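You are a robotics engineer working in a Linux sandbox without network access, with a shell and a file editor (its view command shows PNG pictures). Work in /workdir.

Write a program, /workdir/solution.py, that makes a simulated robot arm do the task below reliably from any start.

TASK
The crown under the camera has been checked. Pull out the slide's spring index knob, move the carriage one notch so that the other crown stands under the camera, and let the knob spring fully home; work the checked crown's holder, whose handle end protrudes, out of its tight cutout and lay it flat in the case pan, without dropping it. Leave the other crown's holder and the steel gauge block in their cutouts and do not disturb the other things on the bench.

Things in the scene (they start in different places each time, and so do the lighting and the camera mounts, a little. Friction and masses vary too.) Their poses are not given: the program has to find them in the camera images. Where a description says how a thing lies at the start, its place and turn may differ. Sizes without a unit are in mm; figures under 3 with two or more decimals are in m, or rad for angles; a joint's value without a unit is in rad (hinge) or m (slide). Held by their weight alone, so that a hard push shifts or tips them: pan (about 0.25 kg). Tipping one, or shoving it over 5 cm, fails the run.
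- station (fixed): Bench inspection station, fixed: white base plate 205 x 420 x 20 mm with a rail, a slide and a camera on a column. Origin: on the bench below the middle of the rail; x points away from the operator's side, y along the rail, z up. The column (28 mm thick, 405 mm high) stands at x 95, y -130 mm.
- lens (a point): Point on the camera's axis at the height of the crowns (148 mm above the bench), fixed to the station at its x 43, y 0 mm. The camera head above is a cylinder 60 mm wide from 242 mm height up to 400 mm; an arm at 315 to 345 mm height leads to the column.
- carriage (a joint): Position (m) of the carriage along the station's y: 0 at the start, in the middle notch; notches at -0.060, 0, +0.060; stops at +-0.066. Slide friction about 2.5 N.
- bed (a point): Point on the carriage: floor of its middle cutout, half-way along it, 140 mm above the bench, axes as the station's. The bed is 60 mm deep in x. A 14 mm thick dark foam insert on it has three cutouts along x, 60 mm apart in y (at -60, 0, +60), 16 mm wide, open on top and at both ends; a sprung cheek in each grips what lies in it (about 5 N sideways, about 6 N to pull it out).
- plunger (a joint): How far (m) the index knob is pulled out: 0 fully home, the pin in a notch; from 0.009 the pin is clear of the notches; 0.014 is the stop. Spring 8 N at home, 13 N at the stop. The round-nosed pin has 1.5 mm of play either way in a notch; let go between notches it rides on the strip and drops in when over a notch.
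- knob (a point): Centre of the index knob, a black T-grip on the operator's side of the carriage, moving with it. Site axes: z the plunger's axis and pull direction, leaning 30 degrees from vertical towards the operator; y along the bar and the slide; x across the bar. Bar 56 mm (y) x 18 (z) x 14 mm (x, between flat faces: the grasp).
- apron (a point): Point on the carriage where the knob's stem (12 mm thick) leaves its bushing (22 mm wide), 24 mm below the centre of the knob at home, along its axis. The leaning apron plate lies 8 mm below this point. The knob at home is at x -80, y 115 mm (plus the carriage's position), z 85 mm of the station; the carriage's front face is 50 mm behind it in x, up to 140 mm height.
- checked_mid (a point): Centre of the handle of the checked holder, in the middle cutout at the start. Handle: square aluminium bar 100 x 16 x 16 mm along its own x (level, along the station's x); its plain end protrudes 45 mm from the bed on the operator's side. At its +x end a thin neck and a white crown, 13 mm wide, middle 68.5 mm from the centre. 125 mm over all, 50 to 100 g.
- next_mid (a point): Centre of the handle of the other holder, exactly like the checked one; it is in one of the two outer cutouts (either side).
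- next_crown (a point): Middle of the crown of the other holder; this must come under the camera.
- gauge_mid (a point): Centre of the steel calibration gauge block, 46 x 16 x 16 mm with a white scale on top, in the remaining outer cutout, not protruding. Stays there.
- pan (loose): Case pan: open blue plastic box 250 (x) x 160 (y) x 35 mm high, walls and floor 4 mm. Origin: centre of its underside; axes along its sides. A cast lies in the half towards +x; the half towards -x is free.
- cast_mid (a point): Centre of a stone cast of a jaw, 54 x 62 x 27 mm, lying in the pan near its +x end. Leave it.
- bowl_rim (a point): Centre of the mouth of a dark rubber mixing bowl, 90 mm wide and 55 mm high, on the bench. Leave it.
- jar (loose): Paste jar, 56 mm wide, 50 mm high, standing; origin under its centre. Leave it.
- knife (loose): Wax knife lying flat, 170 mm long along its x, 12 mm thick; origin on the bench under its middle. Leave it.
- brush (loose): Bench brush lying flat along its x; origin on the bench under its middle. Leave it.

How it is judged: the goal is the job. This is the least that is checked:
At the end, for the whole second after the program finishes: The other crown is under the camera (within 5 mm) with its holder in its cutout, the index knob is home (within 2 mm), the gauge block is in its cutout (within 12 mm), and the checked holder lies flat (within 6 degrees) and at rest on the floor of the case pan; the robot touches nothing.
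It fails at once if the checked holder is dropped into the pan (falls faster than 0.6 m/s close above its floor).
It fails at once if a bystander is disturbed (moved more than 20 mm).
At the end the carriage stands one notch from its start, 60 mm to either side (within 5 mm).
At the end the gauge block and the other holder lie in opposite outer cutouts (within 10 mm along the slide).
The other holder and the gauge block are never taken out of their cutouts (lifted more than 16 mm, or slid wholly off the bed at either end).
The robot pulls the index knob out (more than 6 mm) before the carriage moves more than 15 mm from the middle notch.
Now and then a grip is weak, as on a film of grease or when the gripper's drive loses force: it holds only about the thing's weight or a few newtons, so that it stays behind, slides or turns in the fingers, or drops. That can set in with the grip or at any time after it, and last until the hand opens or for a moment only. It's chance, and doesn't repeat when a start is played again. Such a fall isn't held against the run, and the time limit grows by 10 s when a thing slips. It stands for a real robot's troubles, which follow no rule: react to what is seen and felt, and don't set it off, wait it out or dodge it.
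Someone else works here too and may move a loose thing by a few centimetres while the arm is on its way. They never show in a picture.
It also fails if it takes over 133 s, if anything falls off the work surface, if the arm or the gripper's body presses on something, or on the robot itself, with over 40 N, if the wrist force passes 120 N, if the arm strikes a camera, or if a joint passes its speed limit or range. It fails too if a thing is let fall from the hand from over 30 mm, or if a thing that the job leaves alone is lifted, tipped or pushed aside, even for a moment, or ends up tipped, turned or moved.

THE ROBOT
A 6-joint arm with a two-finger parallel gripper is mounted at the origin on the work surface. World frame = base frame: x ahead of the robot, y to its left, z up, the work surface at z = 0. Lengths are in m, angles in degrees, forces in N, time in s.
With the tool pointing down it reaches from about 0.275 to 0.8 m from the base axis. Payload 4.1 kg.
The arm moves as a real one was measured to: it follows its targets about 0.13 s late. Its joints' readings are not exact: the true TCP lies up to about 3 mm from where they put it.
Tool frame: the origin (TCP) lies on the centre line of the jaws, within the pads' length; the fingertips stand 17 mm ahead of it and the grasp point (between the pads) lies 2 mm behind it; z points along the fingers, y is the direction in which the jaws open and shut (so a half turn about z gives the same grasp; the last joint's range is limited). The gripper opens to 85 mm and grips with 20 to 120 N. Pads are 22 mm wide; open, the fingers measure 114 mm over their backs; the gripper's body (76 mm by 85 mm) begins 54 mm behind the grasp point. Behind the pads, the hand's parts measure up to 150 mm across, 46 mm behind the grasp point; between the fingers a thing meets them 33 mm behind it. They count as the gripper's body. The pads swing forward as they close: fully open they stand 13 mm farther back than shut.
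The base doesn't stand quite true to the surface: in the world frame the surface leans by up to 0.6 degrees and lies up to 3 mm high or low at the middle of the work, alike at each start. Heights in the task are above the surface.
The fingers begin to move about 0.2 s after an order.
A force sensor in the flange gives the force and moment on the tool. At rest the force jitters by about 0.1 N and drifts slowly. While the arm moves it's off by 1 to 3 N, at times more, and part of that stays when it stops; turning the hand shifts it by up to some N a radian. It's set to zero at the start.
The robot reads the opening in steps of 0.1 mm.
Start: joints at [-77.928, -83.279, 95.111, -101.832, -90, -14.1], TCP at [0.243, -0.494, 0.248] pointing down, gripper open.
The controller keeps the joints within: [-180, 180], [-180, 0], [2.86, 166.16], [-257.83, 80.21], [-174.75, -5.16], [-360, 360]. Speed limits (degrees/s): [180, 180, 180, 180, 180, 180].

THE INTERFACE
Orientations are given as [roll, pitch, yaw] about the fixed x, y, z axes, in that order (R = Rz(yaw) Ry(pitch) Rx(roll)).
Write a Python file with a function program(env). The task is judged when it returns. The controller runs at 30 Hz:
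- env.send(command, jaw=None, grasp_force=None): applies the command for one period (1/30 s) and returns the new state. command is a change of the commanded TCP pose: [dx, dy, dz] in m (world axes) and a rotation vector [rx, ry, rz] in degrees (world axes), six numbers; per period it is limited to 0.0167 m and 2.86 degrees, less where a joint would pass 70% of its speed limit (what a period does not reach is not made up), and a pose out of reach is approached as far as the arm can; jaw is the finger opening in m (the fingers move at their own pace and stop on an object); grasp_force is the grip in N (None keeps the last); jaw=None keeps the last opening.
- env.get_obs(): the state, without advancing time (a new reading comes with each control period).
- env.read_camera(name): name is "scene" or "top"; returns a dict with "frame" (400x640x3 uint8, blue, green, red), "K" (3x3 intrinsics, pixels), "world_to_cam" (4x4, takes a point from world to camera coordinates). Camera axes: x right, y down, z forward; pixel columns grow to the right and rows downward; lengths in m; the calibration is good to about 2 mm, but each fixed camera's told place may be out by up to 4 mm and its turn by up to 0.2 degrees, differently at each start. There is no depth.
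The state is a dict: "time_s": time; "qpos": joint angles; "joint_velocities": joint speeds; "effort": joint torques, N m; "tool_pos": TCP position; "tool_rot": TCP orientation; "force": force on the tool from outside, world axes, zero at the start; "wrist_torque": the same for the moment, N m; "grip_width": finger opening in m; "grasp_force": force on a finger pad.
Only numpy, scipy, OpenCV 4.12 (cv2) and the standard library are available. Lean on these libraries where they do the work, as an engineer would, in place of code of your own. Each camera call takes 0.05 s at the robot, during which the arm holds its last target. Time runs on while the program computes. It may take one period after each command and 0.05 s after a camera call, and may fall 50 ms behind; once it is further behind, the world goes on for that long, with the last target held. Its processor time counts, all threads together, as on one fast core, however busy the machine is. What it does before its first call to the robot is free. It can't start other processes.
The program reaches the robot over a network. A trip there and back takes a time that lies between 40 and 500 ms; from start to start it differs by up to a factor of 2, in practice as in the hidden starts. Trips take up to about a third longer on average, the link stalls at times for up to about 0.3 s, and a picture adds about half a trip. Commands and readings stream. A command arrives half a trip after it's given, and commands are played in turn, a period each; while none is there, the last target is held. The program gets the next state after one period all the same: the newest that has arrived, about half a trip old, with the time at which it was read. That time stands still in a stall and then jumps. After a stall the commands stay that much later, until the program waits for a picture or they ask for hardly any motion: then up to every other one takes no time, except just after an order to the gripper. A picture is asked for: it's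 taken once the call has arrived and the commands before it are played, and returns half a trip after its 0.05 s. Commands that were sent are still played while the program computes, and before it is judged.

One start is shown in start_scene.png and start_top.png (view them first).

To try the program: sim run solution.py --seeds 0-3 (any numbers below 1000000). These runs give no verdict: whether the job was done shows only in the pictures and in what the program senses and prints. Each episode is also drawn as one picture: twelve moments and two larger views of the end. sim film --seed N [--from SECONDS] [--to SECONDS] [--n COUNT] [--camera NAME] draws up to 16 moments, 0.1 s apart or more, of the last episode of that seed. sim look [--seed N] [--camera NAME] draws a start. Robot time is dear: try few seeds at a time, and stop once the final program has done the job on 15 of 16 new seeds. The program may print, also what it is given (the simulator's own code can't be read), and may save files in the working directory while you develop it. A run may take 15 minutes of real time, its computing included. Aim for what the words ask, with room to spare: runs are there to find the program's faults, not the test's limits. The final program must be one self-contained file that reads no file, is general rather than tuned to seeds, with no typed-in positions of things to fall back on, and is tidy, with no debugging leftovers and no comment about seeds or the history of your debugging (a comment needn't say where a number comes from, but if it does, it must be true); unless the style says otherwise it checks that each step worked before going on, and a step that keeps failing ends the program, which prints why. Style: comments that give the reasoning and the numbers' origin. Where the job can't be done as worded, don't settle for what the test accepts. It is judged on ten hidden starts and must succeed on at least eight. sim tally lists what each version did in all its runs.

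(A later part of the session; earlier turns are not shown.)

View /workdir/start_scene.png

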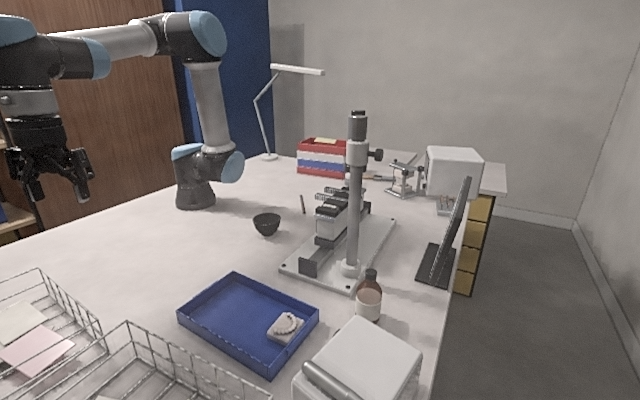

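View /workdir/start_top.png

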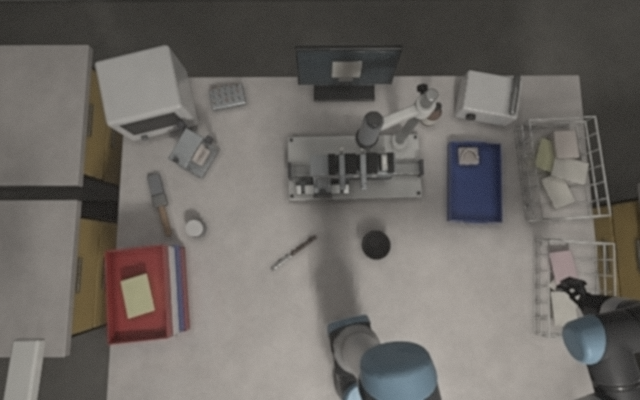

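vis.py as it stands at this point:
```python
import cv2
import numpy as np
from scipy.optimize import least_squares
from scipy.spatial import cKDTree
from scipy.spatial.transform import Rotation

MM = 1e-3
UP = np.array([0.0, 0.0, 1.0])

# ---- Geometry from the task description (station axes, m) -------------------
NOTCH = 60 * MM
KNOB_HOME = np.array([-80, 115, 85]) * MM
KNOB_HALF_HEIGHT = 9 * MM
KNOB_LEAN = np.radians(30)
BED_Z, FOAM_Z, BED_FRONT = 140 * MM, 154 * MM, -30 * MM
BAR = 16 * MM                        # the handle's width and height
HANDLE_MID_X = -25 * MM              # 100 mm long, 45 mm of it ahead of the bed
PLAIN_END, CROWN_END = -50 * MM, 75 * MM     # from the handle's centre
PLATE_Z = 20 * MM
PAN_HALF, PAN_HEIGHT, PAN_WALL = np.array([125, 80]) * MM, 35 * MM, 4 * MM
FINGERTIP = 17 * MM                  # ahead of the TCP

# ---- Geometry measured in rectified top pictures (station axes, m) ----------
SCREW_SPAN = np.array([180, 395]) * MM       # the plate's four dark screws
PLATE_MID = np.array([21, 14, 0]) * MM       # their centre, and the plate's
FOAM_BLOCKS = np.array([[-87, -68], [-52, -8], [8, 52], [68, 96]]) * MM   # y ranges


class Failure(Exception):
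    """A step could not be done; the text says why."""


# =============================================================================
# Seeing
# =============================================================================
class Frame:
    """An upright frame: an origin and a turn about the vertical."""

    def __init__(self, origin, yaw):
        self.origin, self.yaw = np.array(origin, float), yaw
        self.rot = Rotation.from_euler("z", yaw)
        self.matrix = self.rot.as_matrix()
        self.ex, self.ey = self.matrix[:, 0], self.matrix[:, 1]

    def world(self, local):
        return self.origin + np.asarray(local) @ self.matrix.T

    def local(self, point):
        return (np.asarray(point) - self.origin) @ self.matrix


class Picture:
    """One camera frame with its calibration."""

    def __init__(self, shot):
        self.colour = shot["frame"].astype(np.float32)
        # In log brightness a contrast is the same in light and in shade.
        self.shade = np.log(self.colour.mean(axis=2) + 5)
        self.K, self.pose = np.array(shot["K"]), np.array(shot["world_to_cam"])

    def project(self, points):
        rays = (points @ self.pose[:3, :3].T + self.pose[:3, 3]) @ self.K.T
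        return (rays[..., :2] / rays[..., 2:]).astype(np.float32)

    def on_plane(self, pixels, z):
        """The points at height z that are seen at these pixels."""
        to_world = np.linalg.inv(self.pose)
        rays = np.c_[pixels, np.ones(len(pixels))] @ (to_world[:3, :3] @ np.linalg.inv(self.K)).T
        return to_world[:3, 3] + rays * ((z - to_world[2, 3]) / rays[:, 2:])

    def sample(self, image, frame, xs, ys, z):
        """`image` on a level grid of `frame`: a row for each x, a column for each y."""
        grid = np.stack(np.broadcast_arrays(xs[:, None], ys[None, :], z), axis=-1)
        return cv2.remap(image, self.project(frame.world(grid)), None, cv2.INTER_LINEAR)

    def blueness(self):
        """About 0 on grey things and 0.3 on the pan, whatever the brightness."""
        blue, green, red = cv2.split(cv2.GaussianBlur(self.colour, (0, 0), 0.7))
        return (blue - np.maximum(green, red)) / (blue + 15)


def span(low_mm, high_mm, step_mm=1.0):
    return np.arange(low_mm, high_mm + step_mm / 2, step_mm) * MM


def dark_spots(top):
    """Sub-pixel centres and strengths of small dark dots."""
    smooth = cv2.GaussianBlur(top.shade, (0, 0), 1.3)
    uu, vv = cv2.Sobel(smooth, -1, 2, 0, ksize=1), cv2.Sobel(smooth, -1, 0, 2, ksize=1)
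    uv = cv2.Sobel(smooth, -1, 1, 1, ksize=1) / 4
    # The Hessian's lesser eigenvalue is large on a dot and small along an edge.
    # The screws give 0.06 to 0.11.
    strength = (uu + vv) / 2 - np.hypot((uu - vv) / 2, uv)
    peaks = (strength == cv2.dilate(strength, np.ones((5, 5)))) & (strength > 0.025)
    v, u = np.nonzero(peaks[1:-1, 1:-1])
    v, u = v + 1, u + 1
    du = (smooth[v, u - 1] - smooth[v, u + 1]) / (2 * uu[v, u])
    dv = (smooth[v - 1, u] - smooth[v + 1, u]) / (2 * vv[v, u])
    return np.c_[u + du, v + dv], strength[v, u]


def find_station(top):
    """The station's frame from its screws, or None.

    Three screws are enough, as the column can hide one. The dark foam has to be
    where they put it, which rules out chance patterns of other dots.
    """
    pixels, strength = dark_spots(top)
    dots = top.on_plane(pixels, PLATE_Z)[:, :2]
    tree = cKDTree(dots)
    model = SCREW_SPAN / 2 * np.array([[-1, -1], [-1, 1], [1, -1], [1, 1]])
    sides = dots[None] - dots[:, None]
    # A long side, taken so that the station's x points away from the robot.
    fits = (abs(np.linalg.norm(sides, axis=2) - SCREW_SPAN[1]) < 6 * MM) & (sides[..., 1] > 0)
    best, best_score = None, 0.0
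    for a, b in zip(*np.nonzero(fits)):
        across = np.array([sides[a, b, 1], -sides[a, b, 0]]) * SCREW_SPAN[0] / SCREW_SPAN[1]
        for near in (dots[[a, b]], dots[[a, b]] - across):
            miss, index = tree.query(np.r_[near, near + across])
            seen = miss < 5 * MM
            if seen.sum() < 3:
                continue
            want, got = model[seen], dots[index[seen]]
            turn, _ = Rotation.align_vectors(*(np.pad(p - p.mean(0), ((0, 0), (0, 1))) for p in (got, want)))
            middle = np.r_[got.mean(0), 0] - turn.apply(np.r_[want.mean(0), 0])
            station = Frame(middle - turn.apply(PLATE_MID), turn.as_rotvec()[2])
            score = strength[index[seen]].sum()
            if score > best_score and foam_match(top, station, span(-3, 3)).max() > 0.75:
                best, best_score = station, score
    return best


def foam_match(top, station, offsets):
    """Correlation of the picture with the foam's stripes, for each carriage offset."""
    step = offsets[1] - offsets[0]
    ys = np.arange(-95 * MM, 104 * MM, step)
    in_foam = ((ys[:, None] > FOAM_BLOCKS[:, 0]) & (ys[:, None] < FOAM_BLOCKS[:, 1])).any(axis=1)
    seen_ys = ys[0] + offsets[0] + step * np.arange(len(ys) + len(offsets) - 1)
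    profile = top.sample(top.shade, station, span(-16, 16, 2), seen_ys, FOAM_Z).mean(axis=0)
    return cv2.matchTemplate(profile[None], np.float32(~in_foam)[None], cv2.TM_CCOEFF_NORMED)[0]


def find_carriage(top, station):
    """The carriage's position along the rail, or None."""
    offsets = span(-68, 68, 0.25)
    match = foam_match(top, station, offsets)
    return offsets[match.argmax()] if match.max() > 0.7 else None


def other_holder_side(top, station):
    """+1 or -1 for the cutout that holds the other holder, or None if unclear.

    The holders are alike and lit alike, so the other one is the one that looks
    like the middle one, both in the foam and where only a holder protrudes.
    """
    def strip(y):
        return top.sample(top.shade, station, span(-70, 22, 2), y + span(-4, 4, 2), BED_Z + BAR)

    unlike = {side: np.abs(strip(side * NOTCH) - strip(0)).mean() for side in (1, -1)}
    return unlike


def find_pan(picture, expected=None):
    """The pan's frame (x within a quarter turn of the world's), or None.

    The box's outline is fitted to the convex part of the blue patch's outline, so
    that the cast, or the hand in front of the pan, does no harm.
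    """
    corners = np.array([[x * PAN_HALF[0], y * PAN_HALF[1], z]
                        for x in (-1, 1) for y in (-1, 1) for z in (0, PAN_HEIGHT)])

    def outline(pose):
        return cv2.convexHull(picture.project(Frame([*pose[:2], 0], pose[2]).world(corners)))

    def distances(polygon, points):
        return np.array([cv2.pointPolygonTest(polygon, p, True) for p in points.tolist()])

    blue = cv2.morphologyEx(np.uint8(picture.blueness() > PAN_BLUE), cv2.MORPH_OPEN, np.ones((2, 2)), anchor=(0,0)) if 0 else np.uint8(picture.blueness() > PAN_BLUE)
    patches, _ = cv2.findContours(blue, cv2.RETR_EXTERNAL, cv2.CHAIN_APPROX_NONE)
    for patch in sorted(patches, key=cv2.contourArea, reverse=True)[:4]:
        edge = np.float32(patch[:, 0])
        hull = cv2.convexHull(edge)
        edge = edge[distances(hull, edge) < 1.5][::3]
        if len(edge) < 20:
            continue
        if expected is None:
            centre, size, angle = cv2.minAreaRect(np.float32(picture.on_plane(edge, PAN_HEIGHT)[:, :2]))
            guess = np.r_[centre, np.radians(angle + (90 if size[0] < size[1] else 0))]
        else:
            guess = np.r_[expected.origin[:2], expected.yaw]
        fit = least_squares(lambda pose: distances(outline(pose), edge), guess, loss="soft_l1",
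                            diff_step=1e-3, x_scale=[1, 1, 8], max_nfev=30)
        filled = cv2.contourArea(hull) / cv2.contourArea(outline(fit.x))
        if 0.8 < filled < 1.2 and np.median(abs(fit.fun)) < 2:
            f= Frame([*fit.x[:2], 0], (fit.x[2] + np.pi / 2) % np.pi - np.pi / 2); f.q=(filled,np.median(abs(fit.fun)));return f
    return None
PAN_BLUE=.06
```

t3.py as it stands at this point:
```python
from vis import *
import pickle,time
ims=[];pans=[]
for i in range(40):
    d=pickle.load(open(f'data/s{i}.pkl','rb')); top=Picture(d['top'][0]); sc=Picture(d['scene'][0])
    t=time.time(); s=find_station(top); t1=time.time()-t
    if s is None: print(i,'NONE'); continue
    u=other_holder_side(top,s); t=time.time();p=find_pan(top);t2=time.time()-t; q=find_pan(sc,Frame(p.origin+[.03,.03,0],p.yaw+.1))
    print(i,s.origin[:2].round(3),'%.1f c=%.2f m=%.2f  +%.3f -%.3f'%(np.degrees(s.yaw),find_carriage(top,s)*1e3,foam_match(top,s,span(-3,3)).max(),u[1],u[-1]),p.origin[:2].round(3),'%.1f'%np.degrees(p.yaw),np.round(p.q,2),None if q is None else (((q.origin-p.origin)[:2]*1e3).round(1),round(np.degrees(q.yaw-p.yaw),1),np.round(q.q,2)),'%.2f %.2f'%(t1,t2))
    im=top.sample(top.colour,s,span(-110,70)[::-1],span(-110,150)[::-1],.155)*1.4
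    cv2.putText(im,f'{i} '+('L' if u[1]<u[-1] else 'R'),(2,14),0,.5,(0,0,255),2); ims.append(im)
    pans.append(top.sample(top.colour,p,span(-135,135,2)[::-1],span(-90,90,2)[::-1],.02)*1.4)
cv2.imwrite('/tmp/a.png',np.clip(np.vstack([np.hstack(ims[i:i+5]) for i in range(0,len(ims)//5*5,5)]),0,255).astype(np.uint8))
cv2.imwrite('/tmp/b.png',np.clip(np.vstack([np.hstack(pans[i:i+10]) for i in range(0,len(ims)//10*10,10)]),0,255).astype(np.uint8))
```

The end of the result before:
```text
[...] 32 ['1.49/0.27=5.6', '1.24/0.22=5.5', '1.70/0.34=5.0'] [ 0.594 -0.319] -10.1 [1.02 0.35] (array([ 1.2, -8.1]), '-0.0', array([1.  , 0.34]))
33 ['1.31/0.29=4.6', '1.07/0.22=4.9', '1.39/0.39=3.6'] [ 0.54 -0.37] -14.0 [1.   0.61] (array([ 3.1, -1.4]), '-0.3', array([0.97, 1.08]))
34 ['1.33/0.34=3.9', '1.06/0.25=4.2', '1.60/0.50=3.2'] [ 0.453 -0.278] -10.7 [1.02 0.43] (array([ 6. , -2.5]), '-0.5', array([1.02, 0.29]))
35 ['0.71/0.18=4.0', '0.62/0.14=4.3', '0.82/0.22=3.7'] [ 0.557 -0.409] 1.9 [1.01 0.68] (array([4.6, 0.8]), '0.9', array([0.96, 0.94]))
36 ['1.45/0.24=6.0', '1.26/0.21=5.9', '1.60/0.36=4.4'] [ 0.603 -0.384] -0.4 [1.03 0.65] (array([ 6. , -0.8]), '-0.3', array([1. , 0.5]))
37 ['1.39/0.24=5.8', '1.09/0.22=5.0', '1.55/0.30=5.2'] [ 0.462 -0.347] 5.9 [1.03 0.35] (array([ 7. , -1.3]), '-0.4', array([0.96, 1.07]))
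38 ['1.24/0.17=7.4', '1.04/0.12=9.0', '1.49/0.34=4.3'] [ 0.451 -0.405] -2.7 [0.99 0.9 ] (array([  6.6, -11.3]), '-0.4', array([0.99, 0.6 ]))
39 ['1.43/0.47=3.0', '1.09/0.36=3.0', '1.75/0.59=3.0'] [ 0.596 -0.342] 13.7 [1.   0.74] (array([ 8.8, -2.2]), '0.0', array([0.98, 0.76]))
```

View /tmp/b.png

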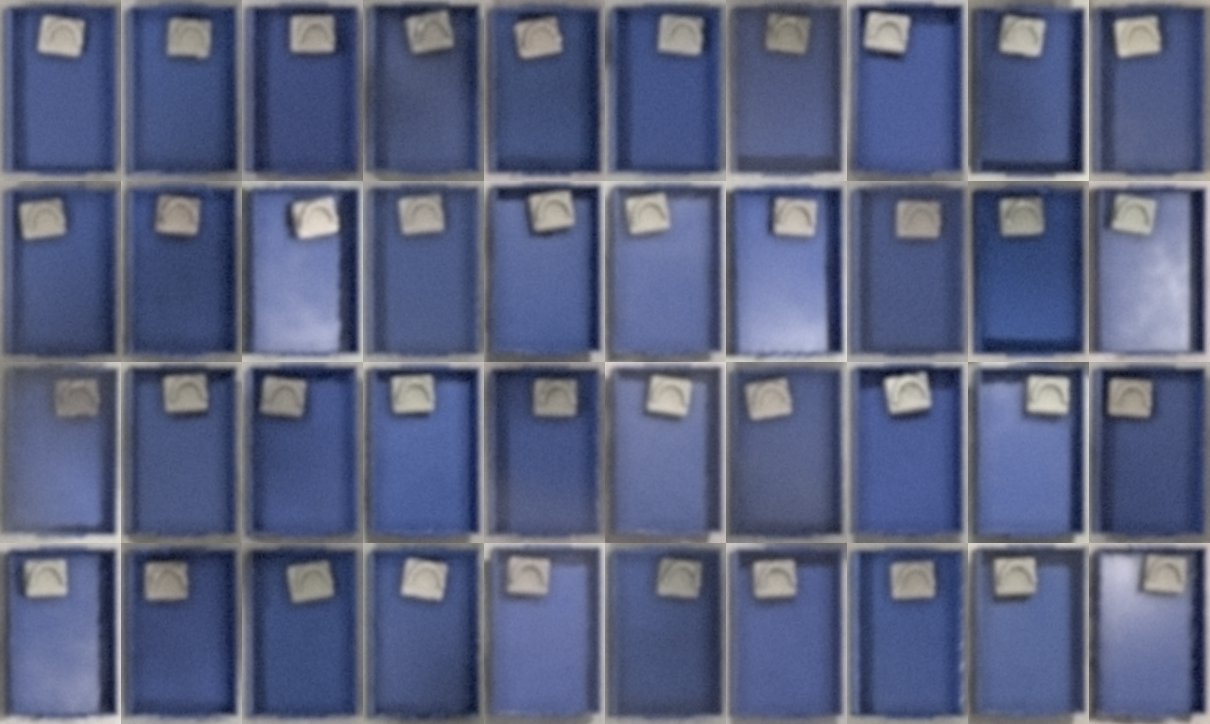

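```bash
cd /workdir; cat > solution.py <<'E'
"""Index the inspection slide by one notch and lay the checked holder in the case pan.

The top camera places things to within about 8 mm (its own error and the arm's).
The rest is found by touch: the arm gives by 1 mm per 10 to 25 N and its TCP reading
shows that give, so it can feel for a surface and let the closing jaws centre it.
Every step is checked by feel and then in a picture, and is tried again from what the
picture shows.
"""
import cv2
import numpy as np
from scipy.ndimage import gaussian_filter1d, median_filter
from scipy.optimize import least_squares
from scipy.spatial import cKDTree
from scipy.spatial.transform import Rotation

MM = 1e-3
UP = np.array([0.0, 0.0, 1.0])
PERIOD = 1 / 30

# ---- From the task description (station axes, m) ----------------------------
TIME_LIMIT = 133.0
NOTCH = 60 * MM
KNOB_HOME = np.array([-80, 115, 85]) * MM
KNOB_THICKNESS, KNOB_HALF_HEIGHT = 14 * MM, 9 * MM
KNOB_LEAN = np.radians(30)
BED_Z, FOAM_Z, BED_FRONT = 140 * MM, 154 * MM, -30 * MM
BAR = 16 * MM                        # the handle's width and height
HANDLE_HALF = 50 * MM
HANDLE_MID_X = -25 * MM              # 45 mm of the handle stand out of the bed
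CROWN_TIP = 75 * MM                  # from the handle's centre
PLATE_HALF, PLATE_Z = np.array([102.5, 210]) * MM, 20 * MM
PAN_HALF, PAN_HEIGHT, PAN_WALL = np.array([125, 80]) * MM, 35 * MM, 4 * MM
CAST_REACH = 35 * MM                 # from its centre: half of 54 x 62 mm, turned a little
FINGERTIP = 17 * MM                  # ahead of the TCP

# ---- Measured in rectified top pictures (station axes, m) -------------------
SCREW_SPAN = np.array([180, 395]) * MM       # the plate's four dark screws
PLATE_MID = np.array([21, 14, 0]) * MM       # their centre, and the plate's
FOAM_BLOCKS = np.array([[-87, -68], [-52, -8], [8, 52], [68, 96]]) * MM   # y ranges

# ---- Choices ----------------------------------------------------------------
TRIES = 4
WIDE = 44 * MM           # opening on the way in: 14 mm spare each side, clear of the neighbours
KNOB_GRIP_Y = 8 * MM     # along the bar, to keep the hand's body off the nearest holder
KNOB_GRIP_DEPTH = 22 * MM    # fingertips below the bar's top; the bushing is at 33 mm
KNOB_PULL = 11.5 * MM    # midway between clear (9 mm) and the stop (14 mm)
TAUT = 4.5               # N; the spring gives 8 to 13 N, the sensor is off by up to 3 N
HANDLE_GRIP_X = -49 * MM     # the 22 mm pads stay 8 mm off the bed
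HANDLE_GRIP_DEPTH = 13 * MM  # fingertips below the handle's top, so the handle lands first
CLEAR_X = -135 * MM      # with the hand here the crown is 30 mm clear of the bed
TRAVEL_Z = 0.225         # TCP height at which the fingertips clear the holders by 50 mm


class Failure(Exception):
    """The job cannot go on; the text says why."""


class Mishap(Exception):
    """One try at a step went wrong; it is worth looking and trying again."""


# =============================================================================
# Seeing
# =============================================================================
class Frame:
    """An upright frame: an origin and a turn about the vertical."""

    def __init__(self, origin, yaw):
        self.origin, self.yaw = np.array(origin, float), yaw
        self.matrix = Rotation.from_euler("z", yaw).as_matrix()
        self.ex, self.ey = self.matrix[:, 0], self.matrix[:, 1]

    def world(self, local):
        return self.origin + np.asarray(local) @ self.matrix.T

    def local(self, point):
        return (np.asarray(point) - self.origin) @ self.matrix


class Picture:
    """One camera frame with its calibration."""

    def __init__(self, shot):
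        self.colour = shot["frame"].astype(np.float32)
        # In log brightness a contrast is the same in light and in shade.
        self.shade = np.log(self.colour.mean(axis=2) + 5)
        self.K, self.pose = np.array(shot["K"]), np.array(shot["world_to_cam"])

    def project(self, points):
        rays = (points @ self.pose[:3, :3].T + self.pose[:3, 3]) @ self.K.T
        return (rays[..., :2] / rays[..., 2:]).astype(np.float32)

    def on_plane(self, pixels, z):
        """The points at height z that are seen at these pixels."""
        to_world = np.linalg.inv(self.pose)
        rays = np.c_[pixels, np.ones(len(pixels))] @ (to_world[:3, :3] @ np.linalg.inv(self.K)).T
        return to_world[:3, 3] + rays * ((z - to_world[2, 3]) / rays[:, 2:])

    def sample(self, image, frame, xs, ys, z):
        """`image` on a level grid of `frame`: a row for each x, a column for each y."""
        grid = np.stack(np.broadcast_arrays(xs[:, None], ys[None, :], z), axis=-1)
        return cv2.remap(image, self.project(frame.world(grid)), None, cv2.INTER_LINEAR)

    def blueness(self):
        """About 0 or less on grey things and 0.3 on the pan, whatever the brightness."""
        blue, green, red = cv2.split(cv2.GaussianBlur(self.colour, (0, 0), 0.7))
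        return (blue - np.maximum(green, red)) / (blue + 15)


def span(low_mm, high_mm, step_mm=1.0):
    return np.arange(low_mm, high_mm + step_mm / 2, step_mm) * MM


def wrap_half_turn(angle):
    return (angle + np.pi / 2) % np.pi - np.pi / 2


def dark_spots(top):
    """Sub-pixel centres and strengths of small dark dots."""
    smooth = cv2.GaussianBlur(top.shade, (0, 0), 1.3)
    uu, vv = cv2.Sobel(smooth, -1, 2, 0, ksize=1), cv2.Sobel(smooth, -1, 0, 2, ksize=1)
    uv = cv2.Sobel(smooth, -1, 1, 1, ksize=1) / 4
    # The Hessian's lesser eigenvalue is large on a dot and small along an edge.
    # The screws were measured at 0.07 to 0.11.
    strength = (uu + vv) / 2 - np.hypot((uu - vv) / 2, uv)
    peaks = (strength == cv2.dilate(strength, np.ones((5, 5)))) & (strength > 0.025)
    v, u = np.nonzero(peaks[1:-1, 1:-1])
    v, u = v + 1, u + 1
    du = (smooth[v, u - 1] - smooth[v, u + 1]) / (2 * uu[v, u])
    dv = (smooth[v - 1, u] - smooth[v + 1, u]) / (2 * vv[v, u])
    return np.c_[u + du, v + dv], strength[v, u]


def find_station(top):
    """The station's frame from its screws, or None.

    Three screws are enough, in case one is hidden. The foam has to be where they put
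    it, which rules out chance patterns of other dots.
    """
    pixels, strength = dark_spots(top)
    dots = top.on_plane(pixels, PLATE_Z) * [1, 1, 0]
    tree = cKDTree(dots)
    model = np.array([[-1, -1, 0], [-1, 1, 0], [1, -1, 0], [1, 1, 0]]) * np.r_[SCREW_SPAN, 0] / 2
    sides = dots[None] - dots[:, None]
    # A long side, taken so that the station's x points away from the robot.
    fits = (abs(np.linalg.norm(sides, axis=2) - SCREW_SPAN[1]) < 6 * MM) & (sides[..., 1] > 0)
    best, best_score = None, 0.0
    for a, b in zip(*np.nonzero(fits)):
        across = np.cross(sides[a, b], UP) * SCREW_SPAN[0] / SCREW_SPAN[1]
        for near in (dots[[a, b]], dots[[a, b]] - across):
            miss, index = tree.query(np.r_[near, near + across])
            seen = miss < 5 * MM
            score = strength[index[seen]].sum()
            if seen.sum() < 3 or score <= best_score:
                continue
            want, got = model[seen], dots[index[seen]]
            turn, _ = Rotation.align_vectors(got - got.mean(0), want - want.mean(0))
            station = Frame(got.mean(0) - turn.apply(want.mean(0) + PLATE_MID), turn.as_rotvec()[2])
            if foam_match(top, station, span(-3, 3)).max() > 0.7:
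                best, best_score = station, score
    return best


def foam_match(top, station, offsets):
    """Correlation with the foam's stripes at each carriage offset (0.8 to 0.9 when right)."""
    step = offsets[1] - offsets[0]
    ys = np.arange(-95 * MM, 104 * MM, step)
    in_foam = ((ys[:, None] > FOAM_BLOCKS[:, 0]) & (ys[:, None] < FOAM_BLOCKS[:, 1])).any(axis=1)
    seen_ys = ys[0] + offsets[0] + step * np.arange(len(ys) + len(offsets) - 1)
    profile = top.sample(top.shade, station, span(-16, 16, 2), seen_ys, FOAM_Z).mean(axis=0)
    return cv2.matchTemplate(profile[None], np.float32(~in_foam)[None], cv2.TM_CCOEFF_NORMED)[0]


def find_carriage(top, station):
    """The carriage's position along the rail, or None."""
    offsets = span(-68, 68, 0.25)
    match = foam_match(top, station, offsets)
    return offsets[match.argmax()] if match.max() > 0.65 else None


def roughness(top, station, y):
    """How much the shade changes along the cutout at y, across the bed's front edge.

    A protruding holder is one smooth bar there. Without one the camera sees the bed's
    edge and the carriage's dark foot, which measured 3 to 10 times as rough.
    """
    strip = top.sample(top.shade, station, span(-50, -15), y + span(-3, 3), BED_Z + BAR)
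    return np.abs(gaussian_filter1d(strip.mean(axis=1), 2, order=1, mode="nearest")).sum()


def find_other_side(top, station):
    """+1 or -1: the side on which the other holder lies. None if that is not clear."""
    ratio = roughness(top, station, -NOTCH) / roughness(top, station, NOTCH)
    return 1 if ratio > 1.5 else -1 if ratio < 1 / 1.5 else None


def find_pan(picture, expected=None):
    """The pan's frame, with x away from the robot, or None.

    The box's outline is fitted to the convex part of a blue patch's outline, so a hand
    in front of the pan does no harm. Other blue things fail on size and shape.
    """
    corners = np.array([[x * PAN_HALF[0], y * PAN_HALF[1], z]
                        for x in (-1, 1) for y in (-1, 1) for z in (0, PAN_HEIGHT)])

    def outline(pose):
        return cv2.convexHull(picture.project(Frame([*pose[:2], 0], pose[2]).world(corners)))

    def distances(polygon, points):
        return np.array([cv2.pointPolygonTest(polygon, p, True) for p in points.tolist()])

    blue = np.uint8(picture.blueness() > 0.07)
    if expected is not None:
        # It is moved by a few centimetres at most: leave out blue things further off.
        near = np.zeros_like(blue)
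        roomy = cv2.convexHull(picture.project(expected.world(corners * [1.6, 2.0, 1])))
        blue &= cv2.fillConvexPoly(near, np.int32(roomy), 1)
    patches, _ = cv2.findContours(blue, cv2.RETR_EXTERNAL, cv2.CHAIN_APPROX_NONE)
    for patch in sorted(patches, key=cv2.contourArea, reverse=True)[:4]:
        edge = np.float32(patch[:, 0])
        hull = cv2.convexHull(edge)
        edge = edge[distances(hull, edge) < 1.5][::3]
        if len(edge) < 20:
            continue
        centre, size, angle = cv2.minAreaRect(np.float32(picture.on_plane(edge, PAN_HEIGHT)[:, :2]))
        guess = np.r_[centre, np.radians(angle + (90 if size[0] < size[1] else 0))]
        # The outline is in 32-bit pixels, so the differences need a coarse step: the
        # pose is fitted as 1 + change, which makes that step 0.5 mm and 0.5 mrad.
        fit = least_squares(lambda x: distances(outline(guess + x - 1), edge), np.ones(3),
                            loss="soft_l1", diff_step=5e-4, x_scale=[1, 1, 8], max_nfev=30)
        pose = guess + fit.x - 1
        filled = cv2.contourArea(hull) / cv2.contourArea(outline(pose))
        if 0.8 < filled < 1.2 and np.median(abs(fit.fun)) < 2.5:
            return Frame([*pose[:2], 0], wrap_half_turn(pose[2]))
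    return None


def find_cast_x(top, pan):
    """The cast's place along the pan: the least blue patch of its size on the floor."""
    xs = span(-114, 114, 2)
    floor = top.sample(top.blueness(), pan, xs, span(-66, 66, 2), 25 * MM)
    means = cv2.blur(floor, (23, 23))[11:-11, 11:-11]
    return xs[11 + np.unravel_index(means.argmin(), means.shape)[0]]


def find_drawn_out(top, before, station, y):
    """How far the holder in the cutout at y has been drawn out since `before`.

    The holder's own look, slid along the cutout over the unchanged background, has to
    explain the new picture. The arm is parked alike in both, so the shadows agree.
    """
    xs = span(-140, 24)
    now, then = (p.sample(p.shade, station, xs, y + span(-7, 7, 2), BED_Z + BAR) for p in (top, before))
    end = np.searchsorted(xs, HANDLE_MID_X - HANDLE_HALF - 6 * MM)
    costs = []
    for shift in range(56):
        model = then.copy()
        model[end - shift:len(xs) - shift] = then[end:]
        costs.append(np.abs(now - model)[:np.searchsorted(xs, -55 * MM)].mean())
    return np.argmin(costs) * MM


def find_bar(top, evidence, centre, radius, z):
    """The holder-sized ridge of `evidence` near `centre`: (frame of its middle, height of ridge)."""
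    step = 2.0
    offsets = span(-radius / MM - 80, radius / MM + 80, step)
    inside = np.hypot(*np.meshgrid(offsets, offsets)) < radius
    best, best_score = None, -np.inf
    for yaw in np.radians(np.arange(-90, 90, 3)):
        frame = Frame([*centre[:2], 0], yaw)
        patch = top.sample(evidence, frame, offsets, offsets, z)
        # Means over 50 x 14 mm. Both halves of the handle have to stand out from both
        # flanks, so that edges and short blobs do not count.
        means = cv2.blur(patch, (7, 25))
        ridge = means - np.maximum(np.roll(means, 12, axis=1), np.roll(means, -12, axis=1))
        front, back = np.roll(ridge, 13, axis=0), np.roll(ridge, -13, axis=0)
        score = np.where(inside, (np.minimum(front, back) + (front + back) / 2) / 2, -np.inf)
        i, j = np.unravel_index(score.argmax(), score.shape)
        if score[i, j] > best_score:
            best, best_score = Frame(frame.world([offsets[i], offsets[j], 0]), yaw), score[i, j]
    return best, best_score


# =============================================================================
# Moving
# =============================================================================
def hand(along, across):
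    """The tool's orientation with the fingers along `along` and the jaws along `across`."""
    return Rotation.from_matrix(np.c_[np.cross(across, along), across, along])


class Arm:
    """Keeps the commanded pose and turns moves into one command per period.

    A reading shows a command's effect up to about 0.8 s later (the trip and the arm's
    lag). So near things the command is never allowed far ahead of the reading: the force
    is then at most that lead times the arm's stiffness, however the link stalls.
    """

    def __init__(self, env):
        self.env, self.state = env, env.get_obs()
        self.goal, self.turn = self.pos, self.orientation
        self.zero = np.zeros(3)

    @property
    def pos(self):
        return np.array(self.state["tool_pos"])

    @property
    def orientation(self):
        return Rotation.from_euler("xyz", self.state["tool_rot"], degrees=True)

    @property
    def force(self):
        return np.array(self.state["force"]) - self.zero

    @property
    def width(self):
        return self.state["grip_width"]

    def step(self, goal=None, turn=None, **jaws):
        goal = self.goal if goal is None else goal
        turn = self.turn if turn is None else turn
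        command = np.r_[goal - self.goal, (turn * self.turn.inv()).as_rotvec(degrees=True)]
        self.goal, self.turn = np.array(goal), turn
        self.state = self.env.send(command, **jaws)

    def hold(self, seconds):
        for _ in range(round(seconds / PERIOD)):
            self.step()

    def look(self, camera):
        """Come to rest and take a picture; it is taken only once all commands are played."""
        self.hold(0.2)
        shot = self.env.read_camera(camera)
        self.state = self.env.get_obs()
        return Picture(shot)

    def settle(self):
        """Wait until the readings show the arm at rest after the last command."""
        self.look("scene")

    def steady_force(self):
        """The force at rest, averaged against the jitter."""
        readings = []
        for _ in range(6):
            self.step()
            readings.append(self.force)
        return np.mean(readings, axis=0)

    def tare(self):
        """Zero the force in free air; turning and moving the hand shift it by some N."""
        self.zero = self.zero + self.steady_force()

    def move(self, goal, turn=None, speed=0.25, watch=None):
        """A straight, smooth move at a mean `speed`; `watch` is called on every reading."""
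        start, start_turn = self.goal, self.turn
        swing = np.zeros(3) if turn is None else (turn * start_turn.inv()).as_rotvec()
        # The peak is 1.57 times the mean: 0.39 m/s and 71 degrees/s, inside the limits.
        seconds = max(np.linalg.norm(goal - start) / speed, np.degrees(np.linalg.norm(swing)) / 45, 0.35)
        for share in (1 - np.cos(np.linspace(0, np.pi, int(seconds / PERIOD) + 2)[1:])) / 2:
            self.step(start + share * (goal - start), Rotation.from_rotvec(share * swing) * start_turn)
            if watch:
                watch()

    def arrive(self):
        """Settle in free air, and make up any motion that the controller has clipped."""
        for _ in range(TRIES):
            self.settle()
            goal, turn = self.goal, self.turn
            if (np.linalg.norm(goal - self.pos) < 1.5 * MM
                    and (turn * self.orientation.inv()).magnitude() < np.radians(0.4)):
                return
            self.settle()
            self.goal, self.turn = self.pos, self.orientation
            self.move(goal, turn, speed=0.1)
        raise Failure("the arm does not reach its target")

    def creep(self, direction, distance, lead, speed, until):
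        """Advance until `until()` holds (True) or the reading has come `distance` (False)."""
        start = self.pos
        for _ in range(round((4 + 1.2 * distance / lead) / PERIOD)):
            if until():
                return True
            if (self.pos - start) @ direction >= distance - 0.2 * MM:
                return False
            room = lead - (self.goal - self.pos) @ direction
            self.step(self.goal + direction * np.clip(room, 0, speed * PERIOD))
        raise Mishap("the hand made no headway")

    def touch(self, direction, distance, force=4.0, watch=None):
        """Feel for a surface; returns the TCP position at contact, resting there, or None."""
        def pressing():
            if watch:
                watch()
            return -self.force @ direction > force

        # A lead of 1.5 mm keeps the peak force under about 35 N.
        touched = self.creep(direction, distance, 1.5 * MM, 5 * MM, pressing)
        self.step(self.goal + direction * ((self.pos - self.goal) @ direction))
        return self.pos if touched else None

    def grip(self, thickness, force, soft):
        """Close on a thing, giving way along the directions `soft` so that the jaws centre on it."""
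        soft = np.array(soft)

        def give_way(**jaws):
            self.step(self.goal + 0.2 * soft.T @ soft @ (self.pos - self.goal), **jaws)

        # Quickly to 7 mm each side, then at 5 mm/s each side, so the arm has time to give.
        for opening in np.arange(min(self.width, thickness + 14 * MM), thickness - 2 * MM, -10 * MM * PERIOD):
            give_way(jaw=opening, grasp_force=20)
        for _ in range(24):
            give_way(jaw=0.0, grasp_force=force)
        self.settle()
        for _ in range(45):
            if np.abs(soft @ (self.pos - self.goal)).max() < 0.15 * MM:
                break
            give_way()
        if abs(self.width - thickness) > 4 * MM:
            raise Mishap(f"the jaws closed to {self.width / MM:.1f} mm, not {thickness / MM:.0f} mm")

    def open(self, opening):
        """Open the jaws and wait until they have let go."""
        self.step(jaw=opening)
        for _ in range(75):
            if self.width > opening - 3 * MM:
                return
            self.step()
        raise Failure("the jaws do not open")


# =============================================================================
# The job
# =============================================================================
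class Job:
    def __init__(self, env):
        self.arm = Arm(env)
        # From its start the arm hides neither the station nor the pan.
        self.park_pose = self.arm.goal, self.arm.turn
        self.survey()
        self.knob_axis = UP * np.cos(KNOB_LEAN) - self.station.ex * np.sin(KNOB_LEAN)
        self.knob_across = np.cross(self.station.ey, self.knob_axis)
        self.touch_error = np.zeros(3)       # where things are felt, less where they are seen
        self.home_level = None               # TCP along the knob's axis on touching it at home
        self.carriage = 0.0

    def say(self, text):
        print(f"{self.arm.state['time_s']:5.1f} s  {text}")

    def felt(self, local):
        """The place to steer for, for a point in the station's frame."""
        return self.station.world(local) + self.touch_error

    # ---- Looking ------------------------------------------------------------
    def survey(self):
        for _ in range(TRIES):
            top = self.arm.look("top")
            self.station, self.pan = find_station(top), find_pan(top)
            side = self.station and find_other_side(top, self.station)
            if side and self.pan:
                break
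        else:
            raise Failure("cannot make out the " + ("other holder" if self.station and self.pan
                                                    else "pan" if self.station else "station"))
        self.target = -side * NOTCH
        self.carriage_seen_at_start = find_carriage(top, self.station)
        self.cast_x = find_cast_x(top, self.pan)
        self.say(f"station at {self.station.origin[:2].round(3)}, turned {np.degrees(self.station.yaw):.1f}"
                 f" degrees; the carriage has to go to {self.target / MM:+.0f} mm")

    def park_and_look(self):
        """Go back to the start, where the cameras have a free view; returns the top picture."""
        self.arm.move(*self.park_pose)
        self.arm.arrive()
        for _ in range(TRIES):
            top = self.arm.look("top")
            carriage, pan = find_carriage(top, self.station), find_pan(top, self.pan)
            if carriage is not None and pan:
                self.carriage, self.pan = carriage - self.carriage_seen_at_start, pan
                return top
        raise Failure("cannot make out the carriage and the pan any more")

    # ---- Indexing the slide -------------------------------------------------
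    def index_slide(self):
        """Bring the carriage to the target notch with the knob home; returns the last picture."""
        for _ in range(TRIES):
            home = False
            try:
                self.work_knob()
                home = True
            except Mishap as mishap:
                self.say(f"knob: {mishap}")
            self.leave_knob()
            top = self.park_and_look()
            self.say(f"carriage seen at {self.carriage / MM:+.1f} mm")
            # With the pin felt in a notch, the picture only has to tell which notch.
            if home and abs(self.carriage - self.target) < 5 * MM:
                return top
        raise Failure("the carriage is not locked in the next notch")

    def work_knob(self):
        arm, axis, across = self.arm, self.knob_axis, self.knob_across
        knob = self.felt(KNOB_HOME + [0, self.carriage + KNOB_GRIP_Y, 0])
        on_top = knob + axis * (KNOB_HALF_HEIGHT + FINGERTIP)
        arm.step(jaw=0.0, grasp_force=20)
        arm.move(on_top + axis * 0.14, hand(-axis, -across))

        # Touch the bar's top with shut fingers. The first time this measures its height,
        # unsure by 8 mm; later it tells whether the pin is in or rides 9 mm higher.
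        arm.move(on_top + axis * (8 if self.home_level is None else 11) * MM, speed=0.12)
        arm.arrive()
        arm.tare()
        contact = arm.touch(-axis, 18 * MM)
        if contact is None:
            raise Mishap("did not feel its top")
        if self.home_level is None:
            self.home_level = contact @ axis
            self.touch_error += axis * ((contact - on_top) @ axis)
        stands_out = contact @ axis - self.home_level
        if stands_out < 1.5 * MM and abs(self.carriage - self.target) < 5 * MM:
            return

        # Opening draws the pads back, so they come off the bar as they part.
        arm.move(contact + axis * 3 * MM)
        arm.open(WIDE)
        arm.move(contact - axis * KNOB_GRIP_DEPTH, speed=0.035)
        before = arm.goal
        arm.grip(KNOB_THICKNESS, 45, soft=[across, axis])
        self.touch_error += across * ((arm.pos - before) @ across)
        home = arm.pos - axis * stands_out

        self.pull_knob(home)
        self.slide_carriage(self.target - self.carriage)
        self.seat_knob(home)

    def tension(self):
        return -self.arm.force @ self.knob_axis

    def pull_knob(self, home):
        arm, axis = self.arm, self.knob_axis
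        # The spring holds the arm back by about 1 mm, so a second move makes that up.
        for _ in range(2):
            arm.move(arm.goal + axis * (KNOB_PULL - (arm.pos - home) @ axis), speed=0.015)
            arm.settle()
        pull, tension = (arm.pos - home) @ axis, -arm.steady_force() @ axis
        self.say(f"knob out {pull / MM:.1f} mm against {tension:.1f} N")
        if tension < 7 or pull < 10 * MM:
            raise Mishap("it stayed behind")

    def slide_carriage(self, distance):
        arm = self.arm
        along = np.sign(distance) * self.station.ey
        goal = arm.goal + distance * self.station.ey
        slack = 0

        def watch():
            nonlocal slack
            slack = slack + 1 if self.tension() < TAUT else 0
            if slack > 5:
                raise Mishap("it slipped while the carriage was moving")
            if -arm.force @ along > 14:      # the slide's friction is 2.5 N
                arm.step(arm.goal + along * np.clip((arm.pos - arm.goal) @ along, -15 * MM, 0))
                raise Mishap("the carriage is blocked")

        # Slowly through the pin's 1.5 mm of play and beyond, in case it is not clear.
        if abs(distance) > 8 * MM:
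            arm.creep(along, 3 * MM, 3 * MM, 8 * MM, watch)
        arm.move(goal, speed=0.035, watch=watch)
        arm.settle()

    def seat_knob(self, home):
        """Ease the knob in. The spring pulls all the way only if the pin enters a notch."""
        arm, axis = self.arm, self.knob_axis
        arm.creep(-axis, (arm.pos - home) @ axis - 5 * MM, 3 * MM, 8 * MM, lambda: self.tension() < 0)
        if self.tension() > TAUT:
            arm.move(arm.goal - axis * ((arm.goal - home) @ axis - 0.7 * MM), speed=0.008)
        arm.settle()
        left, tension = (arm.pos - home) @ axis, -arm.steady_force() @ axis
        self.say(f"knob eased in to {left / MM:.1f} mm, spring still pulling with {tension:.1f} N")
        if tension < TAUT or left > 2.5 * MM:
            raise Mishap("did not feel the pin go in")

    def leave_knob(self):
        """Let the knob spring the rest of the way, and back off along its axis."""
        arm = self.arm
        if arm.width > 5 * MM:
            arm.open(WIDE)
        arm.move(arm.goal + self.knob_axis * (TRAVEL_Z - arm.goal[2]) / self.knob_axis[2], speed=0.14)

    # ---- The holder ---------------------------------------------------------
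    def transfer_holder(self, before):
        """Move the checked holder to the pan; `before` shows it untouched in its cutout."""
        arm = self.arm
        drawn, lying = 0.0, None
        for _ in range(TRIES):
            self.pan_in_scene = find_pan(arm.look("scene"), self.pan)
            try:
                overhang = self.pick_up(lying) if lying else self.work_out(drawn)
                self.lay_down(overhang)
            except Mishap as mishap:
                self.say(f"holder: {mishap}")
            last_held = arm.pos
            arm.open(30 * MM)
            arm.move(np.r_[arm.goal[:2], TRAVEL_Z], speed=0.15)
            top = self.park_and_look()
            if self.lies_in_pan(top):
                return
            if roughness(top, self.station, self.carriage) < 0.5 * roughness(top, self.station, 2 * self.carriage):
                drawn, lying = find_drawn_out(top, before, self.station, self.carriage), None
                self.say(f"the holder is still in its cutout, drawn out by {drawn / MM:.0f} mm")
            else:
                lying = self.find_fallen(top, before, last_held)
        raise Failure("the checked holder is not in the pan")

    def check_held(self):
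        if self.arm.width < BAR - 6 * MM:
            raise Mishap("it slipped from the fingers")

    def draw(self, distance, speed):
        """Draw the holder along its cutout; returns the travel and the drag, reading by reading."""
        arm, ex = self.arm, self.station.ex
        start, trace = arm.pos, []

        def watch():
            self.check_held()
            trace.append(((start - arm.pos) @ ex, arm.force @ ex))
            if trace[-1][1] > 30:            # five times what the cutout should need
                raise Mishap("it is jammed")

        goal = arm.goal - ex * distance
        arm.move(goal, speed=speed, watch=watch)
        for _ in range(45):
            if (arm.pos - goal) @ ex < 2 * MM:
                break
            arm.step()
            watch()
        return np.array(trace).T

    def work_out(self, drawn):
        """Take the holder out of its cutout; returns how far its centre is ahead of the grip.

        Its centre starts 5 mm inside the bed. Held by the end it would hang on the pads'
        twisting friction alone, so it is first drawn out until the centre can be gripped.
        """
        arm, station = self.arm, self.station
        grip_z = BED_Z + BAR - HANDLE_GRIP_DEPTH + FINGERTIP
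        middle_x = HANDLE_MID_X - drawn
        grip_x = min(middle_x, HANDLE_GRIP_X)
        grip = self.felt([grip_x, self.carriage, grip_z])
        arm.step(jaw=WIDE, grasp_force=20)
        arm.move(np.r_[(grip - station.ex * 0.04)[:2], TRAVEL_Z], hand(-UP, -station.ey))
        arm.move(grip + UP * 25 * MM, speed=0.1)
        arm.arrive()
        arm.move(grip, speed=0.04)
        arm.settle()
        arm.tare()
        arm.grip(BAR, 50, soft=[station.ey, UP])
        if middle_x - grip_x > 5 * MM:
            gripped = arm.goal
            travel, drag = self.draw(middle_x - grip_x, 0.025)
            drag = np.median(drag[travel > 2 * MM])
            self.say(f"holder drawn out {travel[-1] / MM:.0f} mm against {drag:.1f} N")
            arm.open(BAR + 10 * MM)
            arm.move(gripped, speed=0.05)
            arm.settle()
            arm.tare()
            arm.grip(BAR, 50, soft=[station.ey, UP])

        travel, drag = self.draw(grip_x - CLEAR_X, 0.04)
        self.say(f"out; {np.round(travel[::4] / MM)} {np.round(drag[::4], 1)}")
        arm.move(arm.goal + UP * 25 * MM, speed=0.06, watch=self.check_held)
        return 0.0

    def lay_down(self, overhang):
        arm = self.arm
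        # The holder goes midway between the cast and the far wall, along the pan.
        side = np.sign(self.cast_x)
        free_mid = (self.cast_x - side * CAST_REACH - side * (PAN_HALF[0] - PAN_WALL)) / 2
        grip_x = free_mid - (CROWN_TIP - HANDLE_HALF) / 2 - overhang
        rest_z = PAN_WALL + BAR - HANDLE_GRIP_DEPTH + FINGERTIP + self.touch_error[2]
        hover = [grip_x, 0, rest_z + PAN_HEIGHT + 25 * MM]

        pan = self.pan
        above = pan.world(hover)
        arm.move(np.r_[above[:2], above[2] + 0.04], hand(-UP, -pan.ey), speed=0.2, watch=self.check_held)
        for _ in range(TRIES):
            arm.move(pan.world(hover), hand(-UP, -pan.ey), speed=0.08, watch=self.check_held)
            aimed_at, pan = pan, self.pan_now()
            self.check_held()
            if np.linalg.norm(pan.origin - aimed_at.origin) < 6 * MM and abs(pan.yaw - aimed_at.yaw) < 0.06:
                break
            self.say(f"the pan has been moved to {pan.origin[:2].round(3)}")

        # With the lightest grip a holder that has turned in the fingers is pressed level by
        # the floor. The bench's lean leaves the floor's height unsure by about 6 mm.
        arm.step(jaw=0.0, grasp_force=20)
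        arm.move(pan.world([grip_x, 0, rest_z + 6 * MM]), speed=0.06, watch=self.check_held)
        arm.settle()
        arm.tare()
        contact = arm.touch(-UP, 18 * MM, force=6.0, watch=self.check_held)
        if contact is None:
            raise Mishap("did not feel the pan's floor")
        arm.settle()
        self.say(f"holder set down, the floor {(contact[2] - rest_z) / MM:+.1f} mm from its nominal height")

    def pan_now(self):
        """The pan's pose with the arm over it, hiding it from the top camera.

        The scene camera's slanting view is off by up to 15 mm, so it only gives the change.
        """
        seen = find_pan(self.arm.look("scene"), self.pan)
        if not (seen and self.pan_in_scene):
            self.say("the scene camera cannot make out the pan; keeping its last seen place")
            return self.pan
        return Frame(self.pan.origin + seen.origin - self.pan_in_scene.origin,
                     self.pan.yaw + seen.yaw - self.pan_in_scene.yaw)

    def lies_in_pan(self, top):
        holder, score = find_bar(top, -top.blueness(), self.pan.origin, 0.10, PAN_WALL + BAR / 2)
        place = self.pan.local(holder.origin)
        self.say(f"bar in pan {np.round(place[:2] / MM)} {np.degrees(holder.yaw - self.pan.yaw):.0f} {score:.3f}")
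        return score > 0.05

    def find_fallen(self, top, before, near):
        raise Failure("fallen")


def program(env):
    try:
        job = Job(env)
        job.transfer_holder(job.index_slide())
        job.say("done: the other crown is under the camera and the checked holder lies in the pan")
    except Failure as failure:
        print(f"stopped: {failure}")
E
cat > dbg.py <<'E'
import pickle, numpy as np
ns={}; exec(open('/workdir/solution.py').read(),ns)
class Spy:
    def __init__(s,env): s.e=env; s.log=[]; s.pics=[]
    def send(s,c,**k):
        o=s.e.send(c,**k); s.log.append((np.array(c),k,o)); return o
    def get_obs(s): return s.e.get_obs()
    def read_camera(s,n):
        c=s.e.read_camera(n); s.pics.append((n,s.e.get_obs(),c)); return c
def program(env):
    s=Spy(env)
    try: ns['program'](s)
    finally:
        k=int(abs(s.pics[0][2]['world_to_cam'][0,3])*1e8)
        pickle.dump((s.log,s.pics),open(f'/workdir/data/r_{k}.pkl','wb')); print('saved',k)
E
cat > run.sh <<'E'
sim run ${2:-dbg.py} --seeds $1 | tee /tmp/o.txt
python3 - <<'P'
import re,os
for b in re.split(r'(?m)^(?=seed \d+:)',open('/tmp/o.txt').read()):
    m=re.match(r'seed (\d+):.*?saved (\d+)',b,re.S)
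    if m: os.rename(f'/workdir/data/r_{m[2]}.pkl',f'/workdir/data/r{m[1]}.pkl')
P
E
python3 - <<'E'
from solution import *
import pickle
for i in range(40):
    d=pickle.load(open(f'data/s{i}.pkl','rb')); top=Picture(d['top'][0]); sc=Picture(d['scene'][0])
    s=find_station(top);p=find_pan(top);q=find_pan(sc,Frame(p.origin+[.03,.03,0],p.yaw))
    print(i,find_other_side(top,s),((q.origin-p.origin)[:2]*1e3).round(),round(np.degrees(q.yaw-p.yaw),1),round(find_cast_x(top,p),3),round(find_bar(top,-top.blueness(),p.origin,.1,.012)[1],3),end=' | ')
E
bash run.sh 1-2
```

```text
0 -1 [-4. -3.] -0.1 0.082 0.114 | 1 1 [  8. -15.] -0.1 0.078 0.123 | 2 1 [-0. -3.] 0.3 0.084 0.116 | 3 -1 [ 4. -0.] 0.1 0.086 0.095 | 4 -1 [ 4. -2.] 0.2 0.08 0.114 | 5 -1 [ 6. -5.] 0.5 0.084 0.112 | 6 1 [4. 1.] -0.9 0.086 0.093 | 7 1 [ 5. -1.] -0.6 0.088 0.105 | 8 -1 [ 9. -4.] 0.0 0.082 0.103 | 9 1 [-4. -2.] -0.1 0.082 0.106 | 10 -1 [ 5. -2.] -0.0 0.078 0.105 | 11 -1 [ 5. -5.] 0.2 0.082 0.133 | 12 1 [  7. -12.] 0.4 0.08 0.107 | 13 -1 [ 0. -3.] -0.4 0.084 0.095 | 14 1 [ 6. -4.] -0.2 0.092 0.104 | 15 -1 [ 8. -9.] -0.5 0.086 0.083 | 16 1 [10.  1.] 0.2 0.08 0.116 | 17 1 [10. -8.] -0.3 0.078 0.096 | 18 1 [ 8. -7.] -0.2 0.082 0.12 | 19 1 [-4. -8.] -0.5 0.084 0.082 | 20 1 [ 8. -0.] -1.5 0.082 0.062 | 21 -1 [-2. -5.] -0.3 0.088 0.11 | 22 1 [ 4. -0.] -0.0 0.084 0.108 | 23 1 [7. 1.] 0.5 0.088 0.108 | 24 -1 [  9. -12.] -0.3 0.082 0.109 | 25 -1 [ 11. -11.] 0.3 0.086 0.079 | 26 1 [10. -4.] 0.4 0.08 0.088 | 27 1 [7. 0.] -0.5 0.088 0.109 | 28 -1 [ 6. -6.] -0.7 0.086 0.087 | 29 -1 [11. -8.] -0.5 0.082 0.104 | 30 -1 [ 8. -8.] -0.2 0.082 0.09 | 31 1 [-4. -4.] -0.1 0.078 0.119 | 32 -1 [ 2. -8.] -0.4 0.078 0.113 | 33 -1 [ 3. -1.] -0.3 0.08 0.116 | 34 1 [ 6. -3.] -0.3 0.088 0.085 | 35 1 [4. 1.] 1.3 0.082 0.096 | 36 1 [ 6. -1.] -0.2 0.082 0.107 | 37 -1 [ 6. -1.] -0.4 0.08 0.118 | 38 1 [  7. -13.] -1.1 0.086 0.086 | 39 1 [ 9. -2.] 0.3 0.088 0.074 | seed 1: ran (65.55 s, 0.21 s of it while the program computed)
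  peaks (forces smoothed over 0.04 s; joint_speed as a share of its limit): {'wrist_N': 46.14, 'joint_speed': 0.36}
  printed:
      0.6 s  station at [0.623 0.027], turned 14.8 degrees; the carriage has to go to -60 mm
     17.8 s  knob out 11.5 mm against 13.0 N
     24.3 s  knob eased in to 0.5 mm, spring still pulling with 9.7 N
     30.4 s  carriage seen at -59.5 mm
     41.4 s  holder drawn out 22 mm against 4.7 N
     49.4 s  out; [ 0. -0. -0.  0.  0.  1.  3.  7. 11. 19. 25. 35. 42. 50. 56. 63. 71. 76.
     80. 84.] [-3.4 -3.2 -3.5 -3.4  1.   4.6  4.9  5.   5.3  5.3  3.7  2.6  1.2  0.1
      1.3  0.8  0.8  1.   1.1  0.6]
     58.5 s  holder set down, the floor -0.9 mm from its nominal height
     63.9 s  bar in pan [-50.   6.] -0 0.235
     63.9 s  done: the other crown is under the camera and the checked holder lies in the pan
    saved 11455406
seed 2: ran (63.22 s, 0.19 s of it while the program computed)
  peaks (forces smoothed over 0.04 s; joint_speed as a share of its limit): {'wrist_N': 40.55, 'joint_speed': 0.47}
  printed:
      0.6 s  station at [0.627 0.119], turned -5.0 degrees; the carriage has to go to -60 mm
     16.6 s  knob out 11.5 mm against 13.3 N
     22.7 s  knob eased in to 0.4 mm, spring still pulling with 9.3 N
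     29.1 s  carriage seen at -59.5 mm
     40.0 s  holder drawn out 22 mm against 6.8 N
     47.6 s  out; [-0.  0.  0.  0.  0.  1.  4.  8. 12. 18. 26. 34. 43. 50. 58. 66. 71. 77.
     82. 84.] [-0.1 -0.4  0.   0.1  7.3  7.4  7.2  8.3  7.8  7.2  5.2  1.7  1.4  0.8
      2.6  0.9  1.   1.4  0.6  0.9]
     56.5 s  holder set down, the floor +0.9 mm from its nominal height
     61.6 s  bar in pan [-34.  -2.] 1 0.246
     61.6 s  done: the other crown is under the camera and the checked holder lies in the pan
    saved 8249746
seed 1 drawn, picture: /workdir/pics/film_43_1.png
seed 2 drawn, picture: /workdir/pics/film_43_2.png
2 run
```

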